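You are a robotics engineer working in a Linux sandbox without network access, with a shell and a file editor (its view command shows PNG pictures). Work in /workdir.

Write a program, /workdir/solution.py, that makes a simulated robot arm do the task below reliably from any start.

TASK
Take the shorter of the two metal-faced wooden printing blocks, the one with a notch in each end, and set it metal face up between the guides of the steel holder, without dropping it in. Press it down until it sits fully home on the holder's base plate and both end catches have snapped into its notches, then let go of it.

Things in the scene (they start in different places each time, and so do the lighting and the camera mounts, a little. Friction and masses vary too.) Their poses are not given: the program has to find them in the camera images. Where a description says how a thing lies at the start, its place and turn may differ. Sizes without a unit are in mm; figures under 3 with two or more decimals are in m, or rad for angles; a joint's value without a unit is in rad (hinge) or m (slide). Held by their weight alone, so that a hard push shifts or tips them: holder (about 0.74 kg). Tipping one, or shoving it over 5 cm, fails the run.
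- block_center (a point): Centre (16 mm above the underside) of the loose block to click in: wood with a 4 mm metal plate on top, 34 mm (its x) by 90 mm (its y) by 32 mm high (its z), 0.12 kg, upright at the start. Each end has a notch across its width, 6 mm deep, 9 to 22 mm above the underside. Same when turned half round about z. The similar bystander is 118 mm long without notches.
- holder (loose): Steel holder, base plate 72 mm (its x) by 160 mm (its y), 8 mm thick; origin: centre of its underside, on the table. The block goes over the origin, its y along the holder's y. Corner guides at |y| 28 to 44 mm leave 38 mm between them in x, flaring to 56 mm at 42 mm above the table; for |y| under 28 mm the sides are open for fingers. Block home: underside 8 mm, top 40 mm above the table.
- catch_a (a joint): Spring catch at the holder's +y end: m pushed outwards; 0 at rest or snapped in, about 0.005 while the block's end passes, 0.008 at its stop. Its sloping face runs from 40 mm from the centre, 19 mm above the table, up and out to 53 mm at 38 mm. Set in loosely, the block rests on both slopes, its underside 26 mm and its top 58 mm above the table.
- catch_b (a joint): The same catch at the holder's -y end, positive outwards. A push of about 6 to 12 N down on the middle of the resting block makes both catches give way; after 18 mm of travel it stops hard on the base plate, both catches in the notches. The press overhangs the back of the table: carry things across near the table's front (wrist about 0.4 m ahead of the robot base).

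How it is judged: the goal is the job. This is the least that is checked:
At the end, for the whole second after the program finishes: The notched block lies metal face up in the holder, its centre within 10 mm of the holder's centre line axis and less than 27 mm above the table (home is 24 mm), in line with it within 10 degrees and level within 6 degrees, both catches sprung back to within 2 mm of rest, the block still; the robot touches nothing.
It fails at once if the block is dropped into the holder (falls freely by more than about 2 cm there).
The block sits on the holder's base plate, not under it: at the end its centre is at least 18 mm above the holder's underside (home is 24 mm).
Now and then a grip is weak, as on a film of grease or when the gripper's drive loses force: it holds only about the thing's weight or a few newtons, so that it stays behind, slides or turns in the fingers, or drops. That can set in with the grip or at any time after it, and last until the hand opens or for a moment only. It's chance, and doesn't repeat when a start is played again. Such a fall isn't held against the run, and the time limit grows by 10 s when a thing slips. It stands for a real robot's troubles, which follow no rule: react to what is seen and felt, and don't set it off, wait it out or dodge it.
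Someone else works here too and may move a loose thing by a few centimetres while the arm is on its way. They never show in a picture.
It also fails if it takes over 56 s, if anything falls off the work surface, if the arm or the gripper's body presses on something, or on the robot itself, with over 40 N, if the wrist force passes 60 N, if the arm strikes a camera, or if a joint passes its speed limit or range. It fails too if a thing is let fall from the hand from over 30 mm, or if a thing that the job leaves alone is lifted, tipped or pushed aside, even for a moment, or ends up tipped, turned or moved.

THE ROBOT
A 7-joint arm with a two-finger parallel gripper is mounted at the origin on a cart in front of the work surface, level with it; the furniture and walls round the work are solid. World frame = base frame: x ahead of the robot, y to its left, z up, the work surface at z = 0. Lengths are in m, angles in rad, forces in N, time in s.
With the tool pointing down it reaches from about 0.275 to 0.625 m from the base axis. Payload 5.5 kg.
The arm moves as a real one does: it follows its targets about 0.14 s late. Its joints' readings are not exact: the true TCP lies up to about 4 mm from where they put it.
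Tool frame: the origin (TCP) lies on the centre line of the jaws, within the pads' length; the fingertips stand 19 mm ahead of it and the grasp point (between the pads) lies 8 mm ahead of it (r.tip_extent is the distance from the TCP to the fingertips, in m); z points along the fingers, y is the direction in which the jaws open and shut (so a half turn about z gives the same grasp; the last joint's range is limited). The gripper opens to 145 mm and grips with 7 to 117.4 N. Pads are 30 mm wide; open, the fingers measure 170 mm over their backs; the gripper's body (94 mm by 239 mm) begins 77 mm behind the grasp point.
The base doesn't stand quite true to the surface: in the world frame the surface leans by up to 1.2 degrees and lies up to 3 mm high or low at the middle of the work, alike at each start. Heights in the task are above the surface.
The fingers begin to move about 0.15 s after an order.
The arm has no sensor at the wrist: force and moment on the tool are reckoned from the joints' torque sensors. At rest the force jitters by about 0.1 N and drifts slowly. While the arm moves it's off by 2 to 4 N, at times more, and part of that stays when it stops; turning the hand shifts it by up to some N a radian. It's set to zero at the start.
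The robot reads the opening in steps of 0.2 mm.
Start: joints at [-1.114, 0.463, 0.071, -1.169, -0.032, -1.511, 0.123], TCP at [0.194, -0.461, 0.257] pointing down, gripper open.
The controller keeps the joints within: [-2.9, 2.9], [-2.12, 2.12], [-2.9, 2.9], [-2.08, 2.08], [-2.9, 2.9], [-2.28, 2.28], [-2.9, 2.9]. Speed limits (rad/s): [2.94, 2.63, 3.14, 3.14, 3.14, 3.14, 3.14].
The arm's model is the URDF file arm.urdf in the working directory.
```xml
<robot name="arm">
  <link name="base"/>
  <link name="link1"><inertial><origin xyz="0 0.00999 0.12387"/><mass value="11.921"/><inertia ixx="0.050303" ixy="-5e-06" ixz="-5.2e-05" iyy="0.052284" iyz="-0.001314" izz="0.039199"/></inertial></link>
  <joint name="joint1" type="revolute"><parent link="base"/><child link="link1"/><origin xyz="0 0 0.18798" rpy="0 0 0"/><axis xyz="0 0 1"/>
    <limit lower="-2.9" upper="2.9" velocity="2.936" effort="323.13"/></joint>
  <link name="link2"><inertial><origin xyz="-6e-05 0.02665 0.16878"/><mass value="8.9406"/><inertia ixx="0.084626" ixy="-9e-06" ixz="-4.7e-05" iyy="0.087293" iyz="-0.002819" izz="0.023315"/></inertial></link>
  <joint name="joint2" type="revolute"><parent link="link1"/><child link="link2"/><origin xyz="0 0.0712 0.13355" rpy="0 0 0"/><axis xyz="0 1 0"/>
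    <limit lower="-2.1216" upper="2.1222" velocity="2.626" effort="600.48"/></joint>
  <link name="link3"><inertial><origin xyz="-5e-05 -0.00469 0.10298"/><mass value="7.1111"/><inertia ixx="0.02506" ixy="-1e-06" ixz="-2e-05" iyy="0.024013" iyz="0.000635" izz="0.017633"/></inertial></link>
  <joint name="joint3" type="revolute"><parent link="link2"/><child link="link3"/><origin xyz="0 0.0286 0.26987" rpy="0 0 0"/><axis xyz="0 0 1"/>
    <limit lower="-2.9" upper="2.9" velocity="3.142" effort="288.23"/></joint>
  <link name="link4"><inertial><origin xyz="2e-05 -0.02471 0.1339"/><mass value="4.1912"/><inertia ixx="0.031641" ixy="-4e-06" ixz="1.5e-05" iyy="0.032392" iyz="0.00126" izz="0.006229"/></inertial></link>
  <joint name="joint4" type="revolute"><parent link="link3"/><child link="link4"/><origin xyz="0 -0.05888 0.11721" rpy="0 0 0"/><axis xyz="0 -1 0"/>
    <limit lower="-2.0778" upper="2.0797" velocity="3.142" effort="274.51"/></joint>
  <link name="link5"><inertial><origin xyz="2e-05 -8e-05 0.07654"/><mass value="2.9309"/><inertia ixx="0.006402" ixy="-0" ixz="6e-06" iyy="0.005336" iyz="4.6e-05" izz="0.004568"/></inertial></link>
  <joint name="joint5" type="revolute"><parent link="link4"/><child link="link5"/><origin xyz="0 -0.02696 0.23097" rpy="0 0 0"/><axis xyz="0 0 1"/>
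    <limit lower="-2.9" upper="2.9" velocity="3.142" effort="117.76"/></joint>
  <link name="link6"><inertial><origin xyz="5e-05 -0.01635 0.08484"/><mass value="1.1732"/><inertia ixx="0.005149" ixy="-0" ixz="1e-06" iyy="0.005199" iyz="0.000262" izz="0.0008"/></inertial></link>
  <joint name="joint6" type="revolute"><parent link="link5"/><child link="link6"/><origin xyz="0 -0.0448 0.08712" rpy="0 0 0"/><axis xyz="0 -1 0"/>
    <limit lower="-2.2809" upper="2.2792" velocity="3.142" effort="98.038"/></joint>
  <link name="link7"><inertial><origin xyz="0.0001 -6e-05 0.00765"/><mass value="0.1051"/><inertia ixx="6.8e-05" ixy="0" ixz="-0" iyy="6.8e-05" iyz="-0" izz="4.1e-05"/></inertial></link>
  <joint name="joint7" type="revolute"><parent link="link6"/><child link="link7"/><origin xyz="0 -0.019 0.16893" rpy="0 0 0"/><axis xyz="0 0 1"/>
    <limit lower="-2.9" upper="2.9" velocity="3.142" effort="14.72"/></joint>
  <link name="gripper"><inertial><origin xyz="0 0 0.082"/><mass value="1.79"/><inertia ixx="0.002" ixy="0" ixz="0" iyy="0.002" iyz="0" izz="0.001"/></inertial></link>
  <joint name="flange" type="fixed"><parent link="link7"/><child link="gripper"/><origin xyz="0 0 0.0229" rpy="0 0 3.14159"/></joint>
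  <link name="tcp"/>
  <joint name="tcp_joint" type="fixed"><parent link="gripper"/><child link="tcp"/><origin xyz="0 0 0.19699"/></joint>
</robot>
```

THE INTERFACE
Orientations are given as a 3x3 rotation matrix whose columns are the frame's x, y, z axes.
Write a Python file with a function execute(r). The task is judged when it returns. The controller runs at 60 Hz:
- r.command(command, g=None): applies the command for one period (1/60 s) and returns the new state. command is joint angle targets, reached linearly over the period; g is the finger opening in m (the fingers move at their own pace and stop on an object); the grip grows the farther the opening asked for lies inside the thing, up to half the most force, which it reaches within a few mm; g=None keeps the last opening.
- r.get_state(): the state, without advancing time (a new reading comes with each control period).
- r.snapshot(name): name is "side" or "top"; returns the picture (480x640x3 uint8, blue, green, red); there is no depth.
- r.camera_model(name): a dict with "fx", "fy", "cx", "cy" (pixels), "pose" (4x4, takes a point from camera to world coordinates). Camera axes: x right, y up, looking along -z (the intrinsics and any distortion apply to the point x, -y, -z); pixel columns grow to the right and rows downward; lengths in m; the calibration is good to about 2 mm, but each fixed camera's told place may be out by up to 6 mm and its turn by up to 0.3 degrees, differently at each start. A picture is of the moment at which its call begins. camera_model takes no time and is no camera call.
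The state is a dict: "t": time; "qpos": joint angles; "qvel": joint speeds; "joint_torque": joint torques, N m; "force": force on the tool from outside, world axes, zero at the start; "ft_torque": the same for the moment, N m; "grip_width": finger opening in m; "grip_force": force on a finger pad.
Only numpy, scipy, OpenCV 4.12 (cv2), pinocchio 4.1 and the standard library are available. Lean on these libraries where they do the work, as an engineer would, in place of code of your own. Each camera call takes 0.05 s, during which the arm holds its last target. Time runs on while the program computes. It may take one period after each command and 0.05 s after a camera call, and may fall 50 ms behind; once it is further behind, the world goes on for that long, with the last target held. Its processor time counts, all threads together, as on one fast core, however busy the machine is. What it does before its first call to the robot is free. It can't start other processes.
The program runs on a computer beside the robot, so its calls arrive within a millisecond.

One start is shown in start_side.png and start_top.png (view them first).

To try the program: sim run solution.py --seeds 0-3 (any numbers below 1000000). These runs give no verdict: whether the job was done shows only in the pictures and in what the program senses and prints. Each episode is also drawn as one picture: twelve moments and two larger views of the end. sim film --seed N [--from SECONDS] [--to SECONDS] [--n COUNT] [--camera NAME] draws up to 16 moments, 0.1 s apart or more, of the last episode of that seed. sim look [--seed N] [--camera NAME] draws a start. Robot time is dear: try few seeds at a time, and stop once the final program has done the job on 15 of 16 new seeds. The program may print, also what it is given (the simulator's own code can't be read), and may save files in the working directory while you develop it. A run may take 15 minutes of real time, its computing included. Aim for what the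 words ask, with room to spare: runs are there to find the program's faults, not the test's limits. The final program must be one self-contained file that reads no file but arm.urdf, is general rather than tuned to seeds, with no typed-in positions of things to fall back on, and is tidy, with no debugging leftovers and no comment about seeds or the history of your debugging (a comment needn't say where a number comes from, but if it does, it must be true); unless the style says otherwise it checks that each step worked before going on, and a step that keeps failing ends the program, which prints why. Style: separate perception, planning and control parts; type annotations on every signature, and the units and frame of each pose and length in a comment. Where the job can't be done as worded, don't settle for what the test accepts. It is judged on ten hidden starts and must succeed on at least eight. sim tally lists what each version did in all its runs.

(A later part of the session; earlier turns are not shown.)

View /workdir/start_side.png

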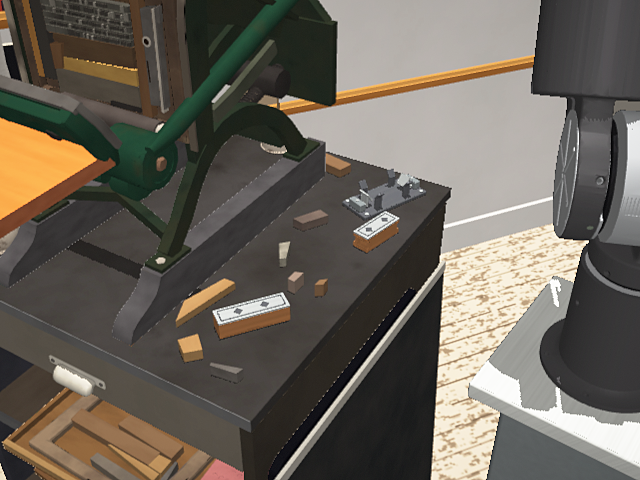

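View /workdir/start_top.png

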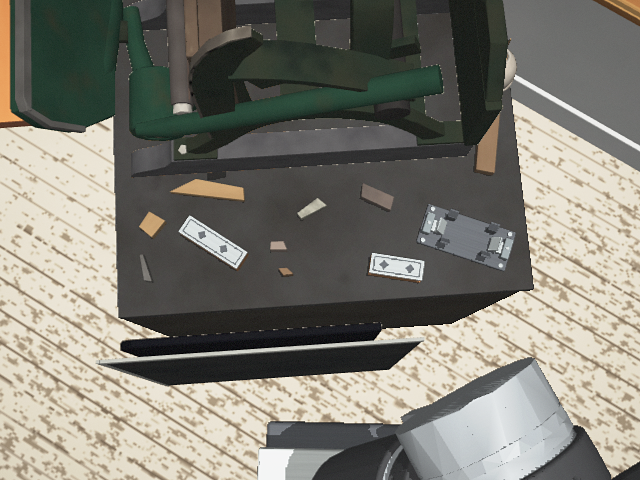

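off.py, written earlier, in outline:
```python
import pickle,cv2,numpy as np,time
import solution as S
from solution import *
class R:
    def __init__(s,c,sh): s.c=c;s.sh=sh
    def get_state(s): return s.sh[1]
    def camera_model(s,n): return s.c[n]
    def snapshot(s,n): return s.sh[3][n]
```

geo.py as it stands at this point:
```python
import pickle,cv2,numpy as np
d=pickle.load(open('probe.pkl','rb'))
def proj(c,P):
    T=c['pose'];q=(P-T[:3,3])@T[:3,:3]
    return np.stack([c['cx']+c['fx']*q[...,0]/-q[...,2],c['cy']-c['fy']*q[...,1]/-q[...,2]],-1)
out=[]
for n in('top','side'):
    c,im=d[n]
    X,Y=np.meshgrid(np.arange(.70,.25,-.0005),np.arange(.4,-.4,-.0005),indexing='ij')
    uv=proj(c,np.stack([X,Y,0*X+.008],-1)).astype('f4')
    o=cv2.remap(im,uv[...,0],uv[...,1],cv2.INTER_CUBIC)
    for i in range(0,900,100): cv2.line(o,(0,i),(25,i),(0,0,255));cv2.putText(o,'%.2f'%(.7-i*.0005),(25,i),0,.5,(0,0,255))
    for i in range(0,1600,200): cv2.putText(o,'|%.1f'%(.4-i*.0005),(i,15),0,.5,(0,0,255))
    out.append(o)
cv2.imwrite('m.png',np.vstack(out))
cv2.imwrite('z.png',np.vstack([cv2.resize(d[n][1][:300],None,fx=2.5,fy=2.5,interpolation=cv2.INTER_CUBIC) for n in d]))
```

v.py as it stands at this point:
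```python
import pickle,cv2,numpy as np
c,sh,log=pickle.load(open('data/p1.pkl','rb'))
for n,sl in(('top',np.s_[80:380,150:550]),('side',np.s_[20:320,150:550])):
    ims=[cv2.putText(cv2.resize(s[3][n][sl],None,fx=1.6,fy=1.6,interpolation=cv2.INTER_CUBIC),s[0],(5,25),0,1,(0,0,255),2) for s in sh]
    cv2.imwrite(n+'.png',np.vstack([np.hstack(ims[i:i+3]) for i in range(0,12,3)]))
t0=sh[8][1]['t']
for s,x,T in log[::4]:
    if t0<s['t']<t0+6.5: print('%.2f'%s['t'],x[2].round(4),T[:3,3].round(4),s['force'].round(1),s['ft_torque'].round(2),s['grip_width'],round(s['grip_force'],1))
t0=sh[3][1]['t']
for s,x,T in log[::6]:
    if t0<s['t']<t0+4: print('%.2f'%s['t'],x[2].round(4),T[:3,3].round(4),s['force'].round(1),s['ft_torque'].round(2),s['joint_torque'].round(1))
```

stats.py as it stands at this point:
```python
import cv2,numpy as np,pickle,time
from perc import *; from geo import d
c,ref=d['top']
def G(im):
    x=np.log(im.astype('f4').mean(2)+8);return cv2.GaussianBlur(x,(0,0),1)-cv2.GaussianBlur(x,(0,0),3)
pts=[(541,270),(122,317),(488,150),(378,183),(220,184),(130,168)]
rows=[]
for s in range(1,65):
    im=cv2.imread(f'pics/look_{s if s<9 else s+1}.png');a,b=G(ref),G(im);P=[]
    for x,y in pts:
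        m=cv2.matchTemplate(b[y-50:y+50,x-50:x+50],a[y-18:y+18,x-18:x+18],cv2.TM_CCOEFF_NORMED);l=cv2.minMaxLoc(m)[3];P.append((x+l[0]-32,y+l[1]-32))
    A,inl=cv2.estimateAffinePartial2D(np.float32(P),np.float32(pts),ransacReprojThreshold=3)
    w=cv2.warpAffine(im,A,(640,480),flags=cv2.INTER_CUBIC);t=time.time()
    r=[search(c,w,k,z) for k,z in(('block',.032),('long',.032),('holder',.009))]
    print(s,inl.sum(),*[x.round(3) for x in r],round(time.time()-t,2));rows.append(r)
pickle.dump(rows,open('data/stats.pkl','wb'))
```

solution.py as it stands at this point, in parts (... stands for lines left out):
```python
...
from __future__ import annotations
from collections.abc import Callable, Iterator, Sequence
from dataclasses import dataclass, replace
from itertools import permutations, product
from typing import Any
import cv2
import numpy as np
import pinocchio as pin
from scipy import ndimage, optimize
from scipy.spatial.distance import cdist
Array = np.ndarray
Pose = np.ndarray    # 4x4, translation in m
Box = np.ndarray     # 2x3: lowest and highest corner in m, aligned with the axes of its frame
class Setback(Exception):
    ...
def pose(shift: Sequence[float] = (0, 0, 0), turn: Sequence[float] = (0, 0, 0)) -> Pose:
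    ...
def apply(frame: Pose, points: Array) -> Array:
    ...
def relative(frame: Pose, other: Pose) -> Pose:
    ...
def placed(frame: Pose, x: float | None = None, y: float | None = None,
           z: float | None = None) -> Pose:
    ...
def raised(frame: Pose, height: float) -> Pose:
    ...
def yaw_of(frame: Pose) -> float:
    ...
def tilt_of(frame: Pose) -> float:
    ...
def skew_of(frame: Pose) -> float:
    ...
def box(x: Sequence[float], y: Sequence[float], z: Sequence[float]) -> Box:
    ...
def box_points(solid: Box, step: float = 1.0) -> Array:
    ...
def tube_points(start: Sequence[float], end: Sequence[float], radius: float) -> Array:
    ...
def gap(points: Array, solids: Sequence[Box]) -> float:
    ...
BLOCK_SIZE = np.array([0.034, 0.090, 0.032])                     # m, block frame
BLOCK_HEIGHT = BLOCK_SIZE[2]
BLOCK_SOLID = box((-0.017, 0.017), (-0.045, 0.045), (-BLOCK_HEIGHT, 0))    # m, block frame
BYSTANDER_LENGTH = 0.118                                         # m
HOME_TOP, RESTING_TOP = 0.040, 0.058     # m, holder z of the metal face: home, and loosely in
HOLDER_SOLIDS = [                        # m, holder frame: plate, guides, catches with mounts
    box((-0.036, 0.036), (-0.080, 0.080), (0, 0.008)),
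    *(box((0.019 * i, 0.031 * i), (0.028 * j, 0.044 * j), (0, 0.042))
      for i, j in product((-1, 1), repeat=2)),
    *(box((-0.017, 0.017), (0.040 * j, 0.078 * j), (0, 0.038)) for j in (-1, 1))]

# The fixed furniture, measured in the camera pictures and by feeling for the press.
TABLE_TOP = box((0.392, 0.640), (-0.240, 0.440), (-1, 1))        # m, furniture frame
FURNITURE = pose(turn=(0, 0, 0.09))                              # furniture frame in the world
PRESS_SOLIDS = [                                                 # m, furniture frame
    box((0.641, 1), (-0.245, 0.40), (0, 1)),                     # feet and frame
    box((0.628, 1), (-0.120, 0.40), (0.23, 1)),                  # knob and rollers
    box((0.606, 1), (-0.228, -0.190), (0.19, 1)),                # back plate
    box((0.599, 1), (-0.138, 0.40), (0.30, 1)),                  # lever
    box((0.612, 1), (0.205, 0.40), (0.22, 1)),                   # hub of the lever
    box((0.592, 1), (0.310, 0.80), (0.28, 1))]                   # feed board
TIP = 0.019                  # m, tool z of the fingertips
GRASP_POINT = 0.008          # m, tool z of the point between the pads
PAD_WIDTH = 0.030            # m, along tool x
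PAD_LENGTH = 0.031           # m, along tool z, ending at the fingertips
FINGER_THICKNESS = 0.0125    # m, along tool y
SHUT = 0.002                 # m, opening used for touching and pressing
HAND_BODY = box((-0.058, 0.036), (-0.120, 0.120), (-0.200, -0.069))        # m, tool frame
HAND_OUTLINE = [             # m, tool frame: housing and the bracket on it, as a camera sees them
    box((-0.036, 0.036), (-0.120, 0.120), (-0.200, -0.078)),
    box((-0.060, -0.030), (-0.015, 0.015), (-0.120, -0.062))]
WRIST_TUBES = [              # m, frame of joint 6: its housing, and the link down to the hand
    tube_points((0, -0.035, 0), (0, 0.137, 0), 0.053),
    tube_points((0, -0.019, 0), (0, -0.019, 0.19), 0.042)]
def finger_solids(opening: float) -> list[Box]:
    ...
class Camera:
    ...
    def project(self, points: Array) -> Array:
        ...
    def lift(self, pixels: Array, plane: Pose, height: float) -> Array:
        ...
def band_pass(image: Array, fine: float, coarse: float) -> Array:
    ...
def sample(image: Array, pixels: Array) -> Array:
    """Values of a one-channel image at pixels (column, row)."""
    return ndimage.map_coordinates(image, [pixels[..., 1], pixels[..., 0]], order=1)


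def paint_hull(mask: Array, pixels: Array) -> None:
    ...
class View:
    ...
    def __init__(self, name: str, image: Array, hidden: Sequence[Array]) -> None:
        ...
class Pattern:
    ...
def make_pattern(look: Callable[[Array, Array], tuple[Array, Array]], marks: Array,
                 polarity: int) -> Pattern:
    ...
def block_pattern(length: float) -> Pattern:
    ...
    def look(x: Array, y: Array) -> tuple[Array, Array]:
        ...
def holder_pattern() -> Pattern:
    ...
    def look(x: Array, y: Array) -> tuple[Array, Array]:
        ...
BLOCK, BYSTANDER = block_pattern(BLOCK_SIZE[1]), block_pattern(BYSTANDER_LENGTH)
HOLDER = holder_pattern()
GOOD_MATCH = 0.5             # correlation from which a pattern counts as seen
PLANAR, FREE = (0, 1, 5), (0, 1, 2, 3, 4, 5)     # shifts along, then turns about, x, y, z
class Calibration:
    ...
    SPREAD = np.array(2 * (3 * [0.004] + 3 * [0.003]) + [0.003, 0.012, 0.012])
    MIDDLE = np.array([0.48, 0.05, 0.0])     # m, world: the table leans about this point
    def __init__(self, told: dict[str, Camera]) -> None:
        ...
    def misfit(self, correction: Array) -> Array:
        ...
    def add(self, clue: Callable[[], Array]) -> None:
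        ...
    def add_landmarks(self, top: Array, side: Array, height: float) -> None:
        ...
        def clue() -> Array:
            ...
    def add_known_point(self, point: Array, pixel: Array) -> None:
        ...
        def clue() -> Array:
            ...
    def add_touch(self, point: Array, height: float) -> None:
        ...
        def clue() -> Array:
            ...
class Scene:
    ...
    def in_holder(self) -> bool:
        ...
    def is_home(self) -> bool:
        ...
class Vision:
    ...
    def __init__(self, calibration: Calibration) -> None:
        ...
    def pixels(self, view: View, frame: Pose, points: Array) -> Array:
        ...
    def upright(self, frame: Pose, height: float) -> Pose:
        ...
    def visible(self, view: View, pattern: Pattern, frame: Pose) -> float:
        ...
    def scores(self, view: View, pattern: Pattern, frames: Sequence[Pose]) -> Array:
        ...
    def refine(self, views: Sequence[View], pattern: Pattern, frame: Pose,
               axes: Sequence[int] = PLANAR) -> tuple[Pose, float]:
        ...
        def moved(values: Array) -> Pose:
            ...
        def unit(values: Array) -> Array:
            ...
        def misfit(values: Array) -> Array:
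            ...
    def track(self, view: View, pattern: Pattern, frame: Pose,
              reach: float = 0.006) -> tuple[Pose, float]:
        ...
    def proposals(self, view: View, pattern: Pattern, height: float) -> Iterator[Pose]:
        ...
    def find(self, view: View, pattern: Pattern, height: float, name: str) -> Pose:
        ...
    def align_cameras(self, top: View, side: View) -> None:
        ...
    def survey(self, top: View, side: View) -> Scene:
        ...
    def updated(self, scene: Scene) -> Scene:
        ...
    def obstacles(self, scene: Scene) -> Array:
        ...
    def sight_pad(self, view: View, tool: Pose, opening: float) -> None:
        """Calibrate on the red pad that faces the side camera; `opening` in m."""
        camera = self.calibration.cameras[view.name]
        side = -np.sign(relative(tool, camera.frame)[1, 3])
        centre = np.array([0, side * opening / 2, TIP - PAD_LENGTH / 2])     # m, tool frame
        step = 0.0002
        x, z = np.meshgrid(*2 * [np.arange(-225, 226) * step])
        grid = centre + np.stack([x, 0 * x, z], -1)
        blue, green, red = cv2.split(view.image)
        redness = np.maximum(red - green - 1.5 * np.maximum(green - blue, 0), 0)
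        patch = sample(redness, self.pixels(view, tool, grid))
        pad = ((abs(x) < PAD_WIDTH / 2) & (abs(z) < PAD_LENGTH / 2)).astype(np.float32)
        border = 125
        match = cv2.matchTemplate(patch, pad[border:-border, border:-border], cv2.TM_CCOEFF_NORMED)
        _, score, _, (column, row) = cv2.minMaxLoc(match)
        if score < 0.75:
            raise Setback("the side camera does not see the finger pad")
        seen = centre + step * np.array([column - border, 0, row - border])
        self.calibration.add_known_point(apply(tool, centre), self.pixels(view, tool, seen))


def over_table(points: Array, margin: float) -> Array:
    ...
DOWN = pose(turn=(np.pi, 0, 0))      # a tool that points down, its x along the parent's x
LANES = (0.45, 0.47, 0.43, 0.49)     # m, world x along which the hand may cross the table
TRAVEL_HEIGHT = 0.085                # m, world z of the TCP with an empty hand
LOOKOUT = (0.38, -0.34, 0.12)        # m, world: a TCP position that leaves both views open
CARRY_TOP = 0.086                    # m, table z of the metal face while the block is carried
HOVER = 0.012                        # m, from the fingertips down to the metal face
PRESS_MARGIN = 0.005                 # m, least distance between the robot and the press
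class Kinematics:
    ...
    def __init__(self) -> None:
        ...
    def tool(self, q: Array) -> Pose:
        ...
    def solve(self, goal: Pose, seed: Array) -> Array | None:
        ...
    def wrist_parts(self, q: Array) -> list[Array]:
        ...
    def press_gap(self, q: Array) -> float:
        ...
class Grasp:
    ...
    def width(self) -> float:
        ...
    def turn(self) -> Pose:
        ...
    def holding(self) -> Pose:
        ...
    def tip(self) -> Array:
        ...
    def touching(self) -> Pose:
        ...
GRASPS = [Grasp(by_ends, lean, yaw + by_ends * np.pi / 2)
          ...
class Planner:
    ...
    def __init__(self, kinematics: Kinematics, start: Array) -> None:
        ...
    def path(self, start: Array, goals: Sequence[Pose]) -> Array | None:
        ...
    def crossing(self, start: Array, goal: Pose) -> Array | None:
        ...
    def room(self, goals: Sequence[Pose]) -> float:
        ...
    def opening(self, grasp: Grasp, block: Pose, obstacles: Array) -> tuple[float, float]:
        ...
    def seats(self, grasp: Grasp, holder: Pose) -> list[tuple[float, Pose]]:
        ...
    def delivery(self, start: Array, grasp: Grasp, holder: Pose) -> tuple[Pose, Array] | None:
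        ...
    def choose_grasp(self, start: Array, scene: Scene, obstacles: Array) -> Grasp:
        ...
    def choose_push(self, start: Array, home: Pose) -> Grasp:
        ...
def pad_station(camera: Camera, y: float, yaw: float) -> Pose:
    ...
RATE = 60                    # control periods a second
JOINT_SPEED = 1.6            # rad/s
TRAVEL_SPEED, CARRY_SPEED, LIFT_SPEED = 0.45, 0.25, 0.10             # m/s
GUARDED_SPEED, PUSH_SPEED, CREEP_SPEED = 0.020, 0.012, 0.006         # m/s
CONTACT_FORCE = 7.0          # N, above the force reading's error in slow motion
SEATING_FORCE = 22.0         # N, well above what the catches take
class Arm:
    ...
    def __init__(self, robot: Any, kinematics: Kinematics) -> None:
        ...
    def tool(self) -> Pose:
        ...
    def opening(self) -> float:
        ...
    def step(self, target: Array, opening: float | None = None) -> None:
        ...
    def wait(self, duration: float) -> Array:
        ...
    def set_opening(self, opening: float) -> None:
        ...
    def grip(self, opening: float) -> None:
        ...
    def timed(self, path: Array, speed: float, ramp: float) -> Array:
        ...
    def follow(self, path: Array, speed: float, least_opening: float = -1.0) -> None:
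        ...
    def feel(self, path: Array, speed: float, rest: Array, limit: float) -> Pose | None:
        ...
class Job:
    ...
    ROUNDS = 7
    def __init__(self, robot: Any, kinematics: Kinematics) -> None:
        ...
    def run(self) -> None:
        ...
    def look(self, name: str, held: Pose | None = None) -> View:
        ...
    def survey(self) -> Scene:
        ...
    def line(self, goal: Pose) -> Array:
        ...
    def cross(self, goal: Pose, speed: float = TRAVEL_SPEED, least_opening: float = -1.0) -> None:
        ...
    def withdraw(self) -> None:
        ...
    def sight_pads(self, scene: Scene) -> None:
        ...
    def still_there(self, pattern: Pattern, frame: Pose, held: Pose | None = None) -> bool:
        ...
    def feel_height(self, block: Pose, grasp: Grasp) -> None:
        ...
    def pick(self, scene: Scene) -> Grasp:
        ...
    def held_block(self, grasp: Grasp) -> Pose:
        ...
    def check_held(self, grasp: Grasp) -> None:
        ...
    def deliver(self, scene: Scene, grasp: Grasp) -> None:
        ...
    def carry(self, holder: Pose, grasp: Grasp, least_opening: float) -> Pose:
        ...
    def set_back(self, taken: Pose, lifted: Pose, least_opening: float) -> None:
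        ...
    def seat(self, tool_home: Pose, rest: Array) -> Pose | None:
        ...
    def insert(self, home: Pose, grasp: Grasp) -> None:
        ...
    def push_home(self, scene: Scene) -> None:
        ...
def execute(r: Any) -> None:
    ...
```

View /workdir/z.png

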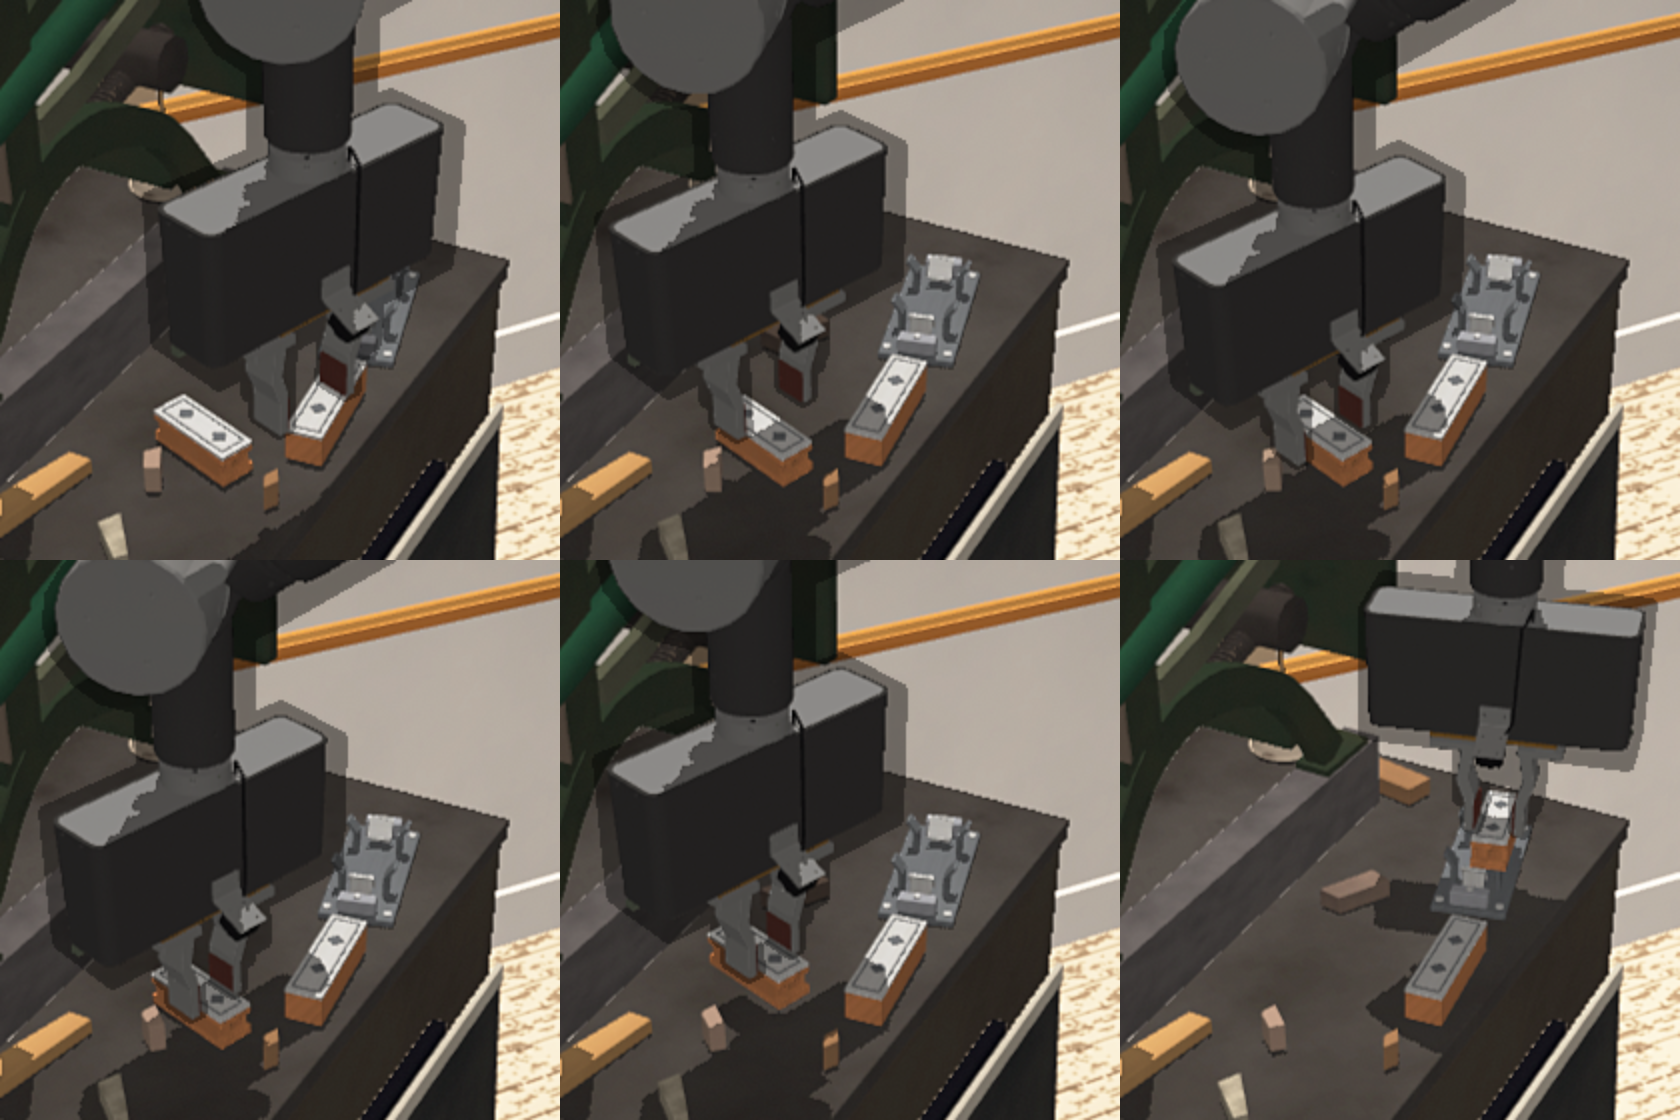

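```bash
cd /workdir; python3 - <<'E'
s=open('solution.py').read()
s=s.replace("[pixels[..., 1], pixels[..., 0]], order=1)","[pixels[..., 1], pixels[..., 0]], float, order=1)")
s=s.replace("patch = sample(redness, self.pixels(view, tool, grid))","patch = sample(redness, self.pixels(view, tool, grid)).astype(np.float32)")
s=s.replace("box((0.392, 0.640), (-0.240, 0.440), (-1, 1))","box((0.400, 0.630), (-0.322, 0.362), (-1, 1))")
open('solution.py','w').write(s)
E
OMP_NUM_THREADS=1 python3 off.py
cat > off2.py <<'E'
# start pictures, registered to one camera: detection, clutter map, grasp planning
from off import *
from geo import d
import sys
c,ref=d['top']
def G(im):
    x=np.log(im.astype('f4').mean(2)+8);return cv2.GaussianBlur(x,(0,0),1)-cv2.GaussianBlur(x,(0,0),3)
pts=[(541,270),(122,317),(488,150),(378,183),(220,184),(130,168)]
cm,sh,log=pickle.load(open('data/p1.pkl','rb'));ims=[];cv2.setNumThreads(1)
for s in range(1,65):
    im=cv2.imread(f'pics/look_{s if s<9 else s+1}.png');a,b=G(ref),G(im);Q=[]
    for x,y in pts:
        m=cv2.matchTemplate(b[y-50:y+50,x-50:x+50],a[y-18:y+18,x-18:x+18],cv2.TM_CCOEFF_NORMED);l=cv2.minMaxLoc(m)[3];Q.append((x+l[0]-32,y+l[1]-32))
    A,inl=cv2.estimateAffinePartial2D(np.float32(Q),np.float32(pts),ransacReprojThreshold=3)
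    w=cv2.warpAffine(im,A,(640,480),flags=cv2.INTER_CUBIC)
    j=Job(R(cm,sh[0]),Kinematics());v=View('top',w,[]);V=j.vision
    j.calibration.table=pose((0,0,0))
    try:
        t=time.process_time();B=V.find(v,BLOCK,.032,'b');H=V.find(v,HOLDER,0,'h');t1=time.process_time()-t
        sc=Scene((v,v),B,H,True);o=V.obstacles(sc)
        uv=np.round(j.calibration.cameras['top'].project(o[abs(o[:,2]-.022)<1e-6])).astype(int);w[uv[:,1],uv[:,0],2]=255;w[uv[:,1],uv[:,0],0]=255;w[uv[:,1],uv[:,0],1]=0
        ims.append(cv2.putText(w[130:330,100:560].copy(),str(s),(5,25),0,1,(0,0,255),2))
        k=pose((.005,0,0));B=k@B;H=k@H;o=apply(k,o);sc=Scene((v,v),B,H,True)
        q=j.kinematics.solve(pad_station(j.calibration.cameras['side'],B[1,3],-1.17),j.planner.middle)
        t=time.process_time();g=j.planner.choose_grasp(q,sc,o);T=B@g.holding
        print(s,P(B)[[0,1,3]].round(3),P(H)[[0,1,3]].round(3),'%.2f %.2f'%(V.scores(v,BLOCK,[np.linalg.inv(k)@B])[0],V.scores(v,HOLDER,[np.linalg.inv(k)@H])[0]),'end' if g.by_ends else 'side',g.lean,np.round(j.planner.opening(g,B,o),4),'%.3f %.3f'%(j.planner.room([raised(T,.054),T]),max(x for x,_ in j.planner.seats(g,H))),'t %.2f %.2f'%(t1,time.process_time()-t))
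    except Setback as e: print(s,e)
for n,k in(('m.png',0),('m2.png',32)): cv2.imwrite(n,np.vstack([np.hstack(ims[i:i+4]) for i in range(k,min(k+32,len(ims)//4*4),4)]))
E
OMP_NUM_THREADS=1 python3 off2.py
```

View /workdir/m.png

```text
survey 0.81833091 [   0.4984    0.1317    0.0325 -103.1158    0.2977] [ 0.4878 -0.1295  0.0014 20.4984  0.2977] True [ 0.3768  0.0328  0.0709  0.0312 -0.3652 -0.0726 -0.197  -0.5637 -0.0221 -0.5624  0.3127 -0.0365  0.2903 -0.2586  0.3472  0.0281 -0.1568  0.1221 -0.3148
  0.3038 -0.4088 -0.2546  0.2438  0.1808  0.0501 -0.384   0.6808]
[[ 0.3946 -0.3332  0.    ]
 [ 0.3924  0.3732  0.    ]
 [ 0.7478  0.3761  0.    ]
 [ 0.7389 -0.3332  0.    ]
 [ 0.6346  0.3483  0.    ]
 [ 0.6367 -0.2418  0.    ]]
b 0.12209911600000001 [   0.5043    0.1301    0.0339 -103.0845    0.3543] [ 0.4937 -0.131   0.0033 20.4961  0.3543] [ 0.5558  0.7838  0.1526  0.7873 -0.5519 -0.02   -0.7439  0.0275 -0.1034 -0.1734  0.7472 -0.0058  0.7925 -0.4364  0.2741  0.0069 -0.1502  0.0105 -0.3292
  0.2879 -0.3893 -0.1638  0.2945  0.0693  0.0273 -0.3965  0.6893 -0.1256 -0.1941]
hover 0.11109884300000017 [   0.5045    0.1299    0.034  -103.0986    0.3411] [ 0.4938 -0.1313  0.0034 20.4905  0.3411] [ 0.5814  0.8074  0.1736  0.81   -0.5823 -0.0611 -0.7282 -0.0235 -0.1329 -0.0592  0.7668 -0.1882  0.8322 -0.4369  0.2352 -0.0101 -0.1598 -0.0138 -0.3275
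  0.3092 -0.3849 -0.1542  0.2782  0.0768  0.0522 -0.3986  0.6907 -0.1144  0.2103 -0.0102 -0.4304]
b 1.0 0.7827553541028475 [-0.0002 -0.0001  0.      0.1116  0.    ]
b 0.24985509888622334 0.7217662225926462 [ 0.0007 -0.0004  0.      0.4196  0.    ]
hover 0.6386959391465998 0.6488398150768189 [-0.0002 -0.0015 -0.     -1.0507  0.    ]
hover 1.0 0.6011825935740212 [-0.     -0.0002  0.     -0.0754  0.    ]
down 0.602153992161919 0.6388534804660638 [-0.0004 -0.0016  0.     -1.2026  0.    ]
down 1.0 0.6015536562623875 [-0.     -0.0002  0.     -0.0776  0.    ]
closed 0.27424317883356497 0.6547501050283578 [-0.0046 -0.0029  0.      0.8532  0.    ]
closed 1.0 0.6006336655602271 [-0.     -0.0002  0.     -0.0787  0.    ]
lift 0.7234892969991261 0.19599007628506288 [-0.0014  0.0041  0.     -0.7472  0.    ]
lift 1.0 0.6021691194940041 [-0.     -0.0003  0.     -0.0797  0.    ]
over 1.0 0.1627523401489498 [ 0.0055  0.0013 -0.      0.2884  0.    ]
over 0.6788706982115668 0.4351054902220556 [0.0087 0.0067 0.     0.5383 0.    ]
obs 0.07850278899999985 18044
1 [   0.503    0.135 -103.15 ] [ 0.493 -0.127 20.526] 0.89 0.87 side 0.48 [0.054 0.01 ] 0.013 1.000 t 0.19 0.15
2 [  0.485   0.221 156.49 ] [  0.518  -0.149 -18.693] 0.88 0.88 side 0.12 [0.054 0.01 ] 0.031 0.039 t 0.18 0.12
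3 [ 0.538  0.111 41.203] [   0.466   -0.152 -176.347] 0.90 0.91 side 0.36 [0.054 0.01 ] 0.019 1.000 t 0.20 0.12
4 [  0.479   0.237 -18.777] [  0.505  -0.15  160.809] 0.88 0.87 side 0.12 [0.054 0.01 ] 0.037 0.052 t 0.20 0.12
5 the b is not to be seen face up
6 [0.484 0.043 0.34 ] [  0.565  -0.185 174.033] 0.88 0.85 side 0.24 [0.054 0.01 ] 1.000 0.039 t 0.20 0.09
7 the b is not to be seen face up
8 [   0.516    0.133 -123.049] [   0.531   -0.186 -166.712] 0.88 0.83 side 0.48 [0.054 0.01 ] 0.023 1.000 t 0.18 0.13
9 [  0.499   0.057 128.598] [   0.505   -0.146 -167.302] 0.88 0.85 side 0.48 [0.054 0.01 ] 0.038 1.000 t 0.18 0.12
10 [  0.462   0.212 -63.23 ] [  0.524  -0.166 -15.988] 0.89 0.88 side 0.24 [0.054 0.01 ] 0.017 0.063 t 0.19 0.10
11 [  0.445   0.061 -21.394] [  0.493  -0.163 158.417] 0.89 0.85 side 0 [0.054 0.01 ] 0.047 0.029 t 0.20 0.13
12 [  0.482   0.252 157.855] [  0.5    -0.13  165.319] 0.89 0.85 side 0.12 [0.054 0.01 ] 0.024 0.063 t 0.21 0.12
13 [0.463 0.225 7.261] [  0.561  -0.143 168.909] 0.88 0.90 side 0.24 [0.054 0.01 ] 1.000 0.035 t 0.19 0.11
14 [ 0.474  0.014 13.326] [ 0.5   -0.194 16.579] 0.92 0.85 side 0.12 [0.054 0.01 ] 1.000 0.053 t 0.19 0.12
15 [   0.463    0.035 -165.654] [  0.536  -0.155 159.386] 0.88 0.85 side 0.12 [0.054 0.01 ] 1.000 0.020 t 0.15 0.08
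16 [ 0.454  0.228 66.949] [  0.481  -0.115 173.029] 0.90 0.86 side 0.24 [0.054 0.01 ] 0.029 1.000 t 0.17 0.14
17 [  0.463   0.024 155.948] [  0.48   -0.155 173.988] 0.91 0.90 side 0 [0.054 0.01 ] 0.047 0.043 t 0.19 0.11
18 [  0.511   0.057 -34.762] [  0.525  -0.169 161.025] 0.91 0.89 side 0.24 [0.054 0.01 ] 0.022 0.056 t 0.19 0.11
19 no grasp leaves room for the hand at both the block and the holder
20 [  0.524   0.03  136.425] [ 0.495 -0.169  1.095] 0.90 0.89 side 0.36 [0.054 0.01 ] 0.017 1.000 t 0.22 0.10
21 [  0.468   0.065 -22.268] [  0.528  -0.155 -18.936] 0.90 0.82 side 0.12 [0.054 0.01 ] 0.063 0.030 t 0.20 0.09
22 [  0.473   0.027 128.556] [   0.507   -0.166 -173.106] 0.89 0.86 side 0.24 [0.054 0.01 ] 0.035 1.000 t 0.18 0.10
23 [  0.498   0.237 -12.275] [  0.551  -0.178 162.155] 0.90 0.90 side 0.24 [0.054 0.01 ] 0.049 0.034 t 0.20 0.13
24 [  0.466   0.24  -55.139] [   0.531   -0.192 -179.718] 0.86 0.81 side 0.36 [0.054 0.01 ] 0.029 1.000 t 0.21 0.11
25 [ 0.486  0.239 17.567] [ 0.525 -0.172 -6.124] 0.90 0.84 side 0.12 [0.054 0.01 ] 0.058 0.042 t 0.22 0.10
26 [  0.511  -0.016 165.504] [ 0.475 -0.193  9.504] 0.86 0.89 side 0.12 [0.054 0.01 ] 0.042 1.000 t 0.19 0.13
27 [  0.452   0.255 162.739] [  0.525  -0.176 171.964] 0.88 0.85 side 0.12 [0.054 0.01 ] 0.062 0.042 t 0.19 0.09
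28 no grasp leaves room for the hand at both the block and the holder
29 [  0.496   0.252 169.407] [  0.532  -0.185 -10.761] 0.88 0.89 side 0.12 [0.054 0.01 ] 0.031 0.034 t 0.24 0.13
30 no grasp leaves room for the hand at both the block and the holder
31 [ 0.475  0.259 68.968] [  0.525  -0.162 178.619] 0.88 0.72 side 0.36 [0.054 0.01 ] 0.019 1.000 t 0.17 0.11
32 the b is not to be seen face up
33 the b is not to be seen face up
34 [   0.545    0.074 -149.521] [ 0.522 -0.161  6.737] 0.89 0.88 side 0.36 [0.054 0.01 ] 0.034 1.000 t 0.20 0.10
35 [   0.47     0.036 -159.857] [   0.534   -0.17  -159.671] 0.89 0.91 side 0.24 [0.054 0.01 ] 1.000 0.052 t 0.22 0.09
36 [  0.432   0.195 160.965] [ 0.567 -0.163 -4.373] 0.90 0.85 side 0.24 [0.054 0.01 ] 1.000 0.041 t 0.21 0.10
37 [  0.496   0.104 129.323] [ 0.55  -0.176  9.129] 0.90 0.86 side 0.48 [0.054 0.01 ] 0.038 0.088 t 0.19 0.12
38 [ 0.483  0.021 -0.529] [ 0.512 -0.179  6.103] 0.89 0.89 side 0.12 [0.054 0.01 ] 1.000 0.049 t 0.18 0.08
39 [  0.465   0.056 164.334] [  0.513  -0.16  171.078] 0.87 0.89 side 0.12 [0.054 0.01 ] 0.102 0.056 t 0.16 0.08
40 [  0.479   0.072 -51.407] [  0.51   -0.182 159.872] 0.89 0.88 side 0.24 [0.054 0.01 ] 0.026 0.072 t 0.18 0.11
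41 [   0.505    0.026 -168.13 ] [   0.482   -0.193 -164.905] 0.89 0.92 side 0 [0.054 0.01 ] 0.039 0.034 t 0.21 0.09
42 [ 0.445  0.237 16.116] [   0.53    -0.166 -171.109] 0.86 0.83 side 0.12 [0.054 0.01 ] 1.000 0.034 t 0.23 0.10
43 no grasp leaves room for the hand at both the block and the holder
44 no grasp leaves room for the hand at both the block and the holder
45 [   0.463    0.054 -174.778] [   0.518   -0.16  -165.805] 0.86 0.85 side 0.12 [0.054 0.01 ] 1.000 0.043 t 0.20 0.10
46 [ 0.464  0.291 39.497] [ 0.523 -0.196  5.426] 0.87 0.85 side 0.12 [0.054 0.01 ] 0.036 0.036 t 0.20 0.10
47 no grasp leaves room for the hand at both the block and the holder
48 [   0.47     0.058 -178.388] [   0.508   -0.156 -170.949] 0.87 0.81 side 0.12 [0.054 0.01 ] 1.000 0.055 t 0.20 0.11
49 [  0.469   0.234 119.363] [ 0.512 -0.182  5.474] 0.88 0.88 side 0.48 [0.054 0.01 ] 0.024 1.000 t 0.20 0.09
50 [  0.48    0.209 134.547] [   0.522   -0.17  -158.476] 0.90 0.88 side 0.36 [0.054 0.01 ] 0.031 0.100 t 0.18 0.13
51 [ 0.481  0.068 98.288] [  0.562  -0.18  167.147] 0.85 0.82 side 0.36 [0.054 0.01 ] 0.014 0.048 t 0.20 0.12
52 [  0.45    0.254 152.151] [  0.52   -0.158 157.465] 0.91 0.89 side 0.12 [0.054 0.01 ] 0.046 0.031 t 0.18 0.09
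53 [ 0.443  0.052 10.889] [ 0.488 -0.146 19.8  ] 0.90 0.86 side 0 [0.054 0.01 ] 1.000 0.037 t 0.20 0.10
54 [ 0.502  0.08  34.907] [   0.471   -0.113 -176.442] 0.90 0.89 side 0.12 [0.054 0.01 ] 0.025 1.000 t 0.18 0.09
55 [   0.45     0.296 -169.013] [  0.487  -0.072 167.748] 0.51 0.78 side 0 [0.054 0.01 ] 1.000 0.051 t 0.17 0.14
56 [ 0.479  0.204 69.587] [   0.517   -0.156 -169.648] 0.90 0.85 side 0.48 [0.054 0.01 ] 0.030 1.000 t 0.18 0.14
57 [   0.478    0.033 -100.75 ] [  0.482  -0.15  172.678] 0.90 0.87 side 0 [0.054 0.01 ] 0.013 0.042 t 0.21 0.11
58 [  0.478   0.024 -20.864] [  0.502  -0.136 166.537] 0.92 0.89 side 0 [0.054 0.01 ] 0.038 0.025 t 0.18 0.09
59 [ 0.484 -0.039 41.863] [ 0.485 -0.192 -5.637] 0.89 0.88 side 0 [0.054 0.01 ] 0.031 0.032 t 0.19 0.14
60 [ 0.456  0.232 27.897] [ 0.503 -0.197 22.147] 0.91 0.80 side 0.12 [0.054 0.01 ] 0.068 0.047 t 0.20 0.11
61 the b is not to be seen face up
62 [  0.504   0.147 145.928] [  0.504  -0.188 170.195] 0.89 0.87 side 0.24 [0.054 0.01 ] 0.022 0.105 t 0.16 0.13
63 [  0.426   0.203 161.917] [ 0.503 -0.17   0.25 ] 0.90 0.85 side 0.12 [0.054 0.01 ] 1.000 0.060 t 0.18 0.09
64 the b is not to be seen face up
[ WARN:0@1.983] global loadsave.cpp:1063 imwrite_ Unsupported depth image for selected encoder is fallbacked to CV_8U.
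Traceback (most recent call last):
  File "/workdir/off.py", line 33, in <module>
    print(j.planner.choose_grasp(j.arm.target,sc,o),time.process_time()-t)
          ~~~~~~~~~~~~~~~~~~~~~~^^^^^^^^^^^^^^^^^^^
  File "/workdir/solution.py", line 695, in choose_grasp
    raise Setback("no grasp leaves room for the hand at both the block and the holder")
solution.Setback: no grasp leaves room for the hand at both the block and the holder
```

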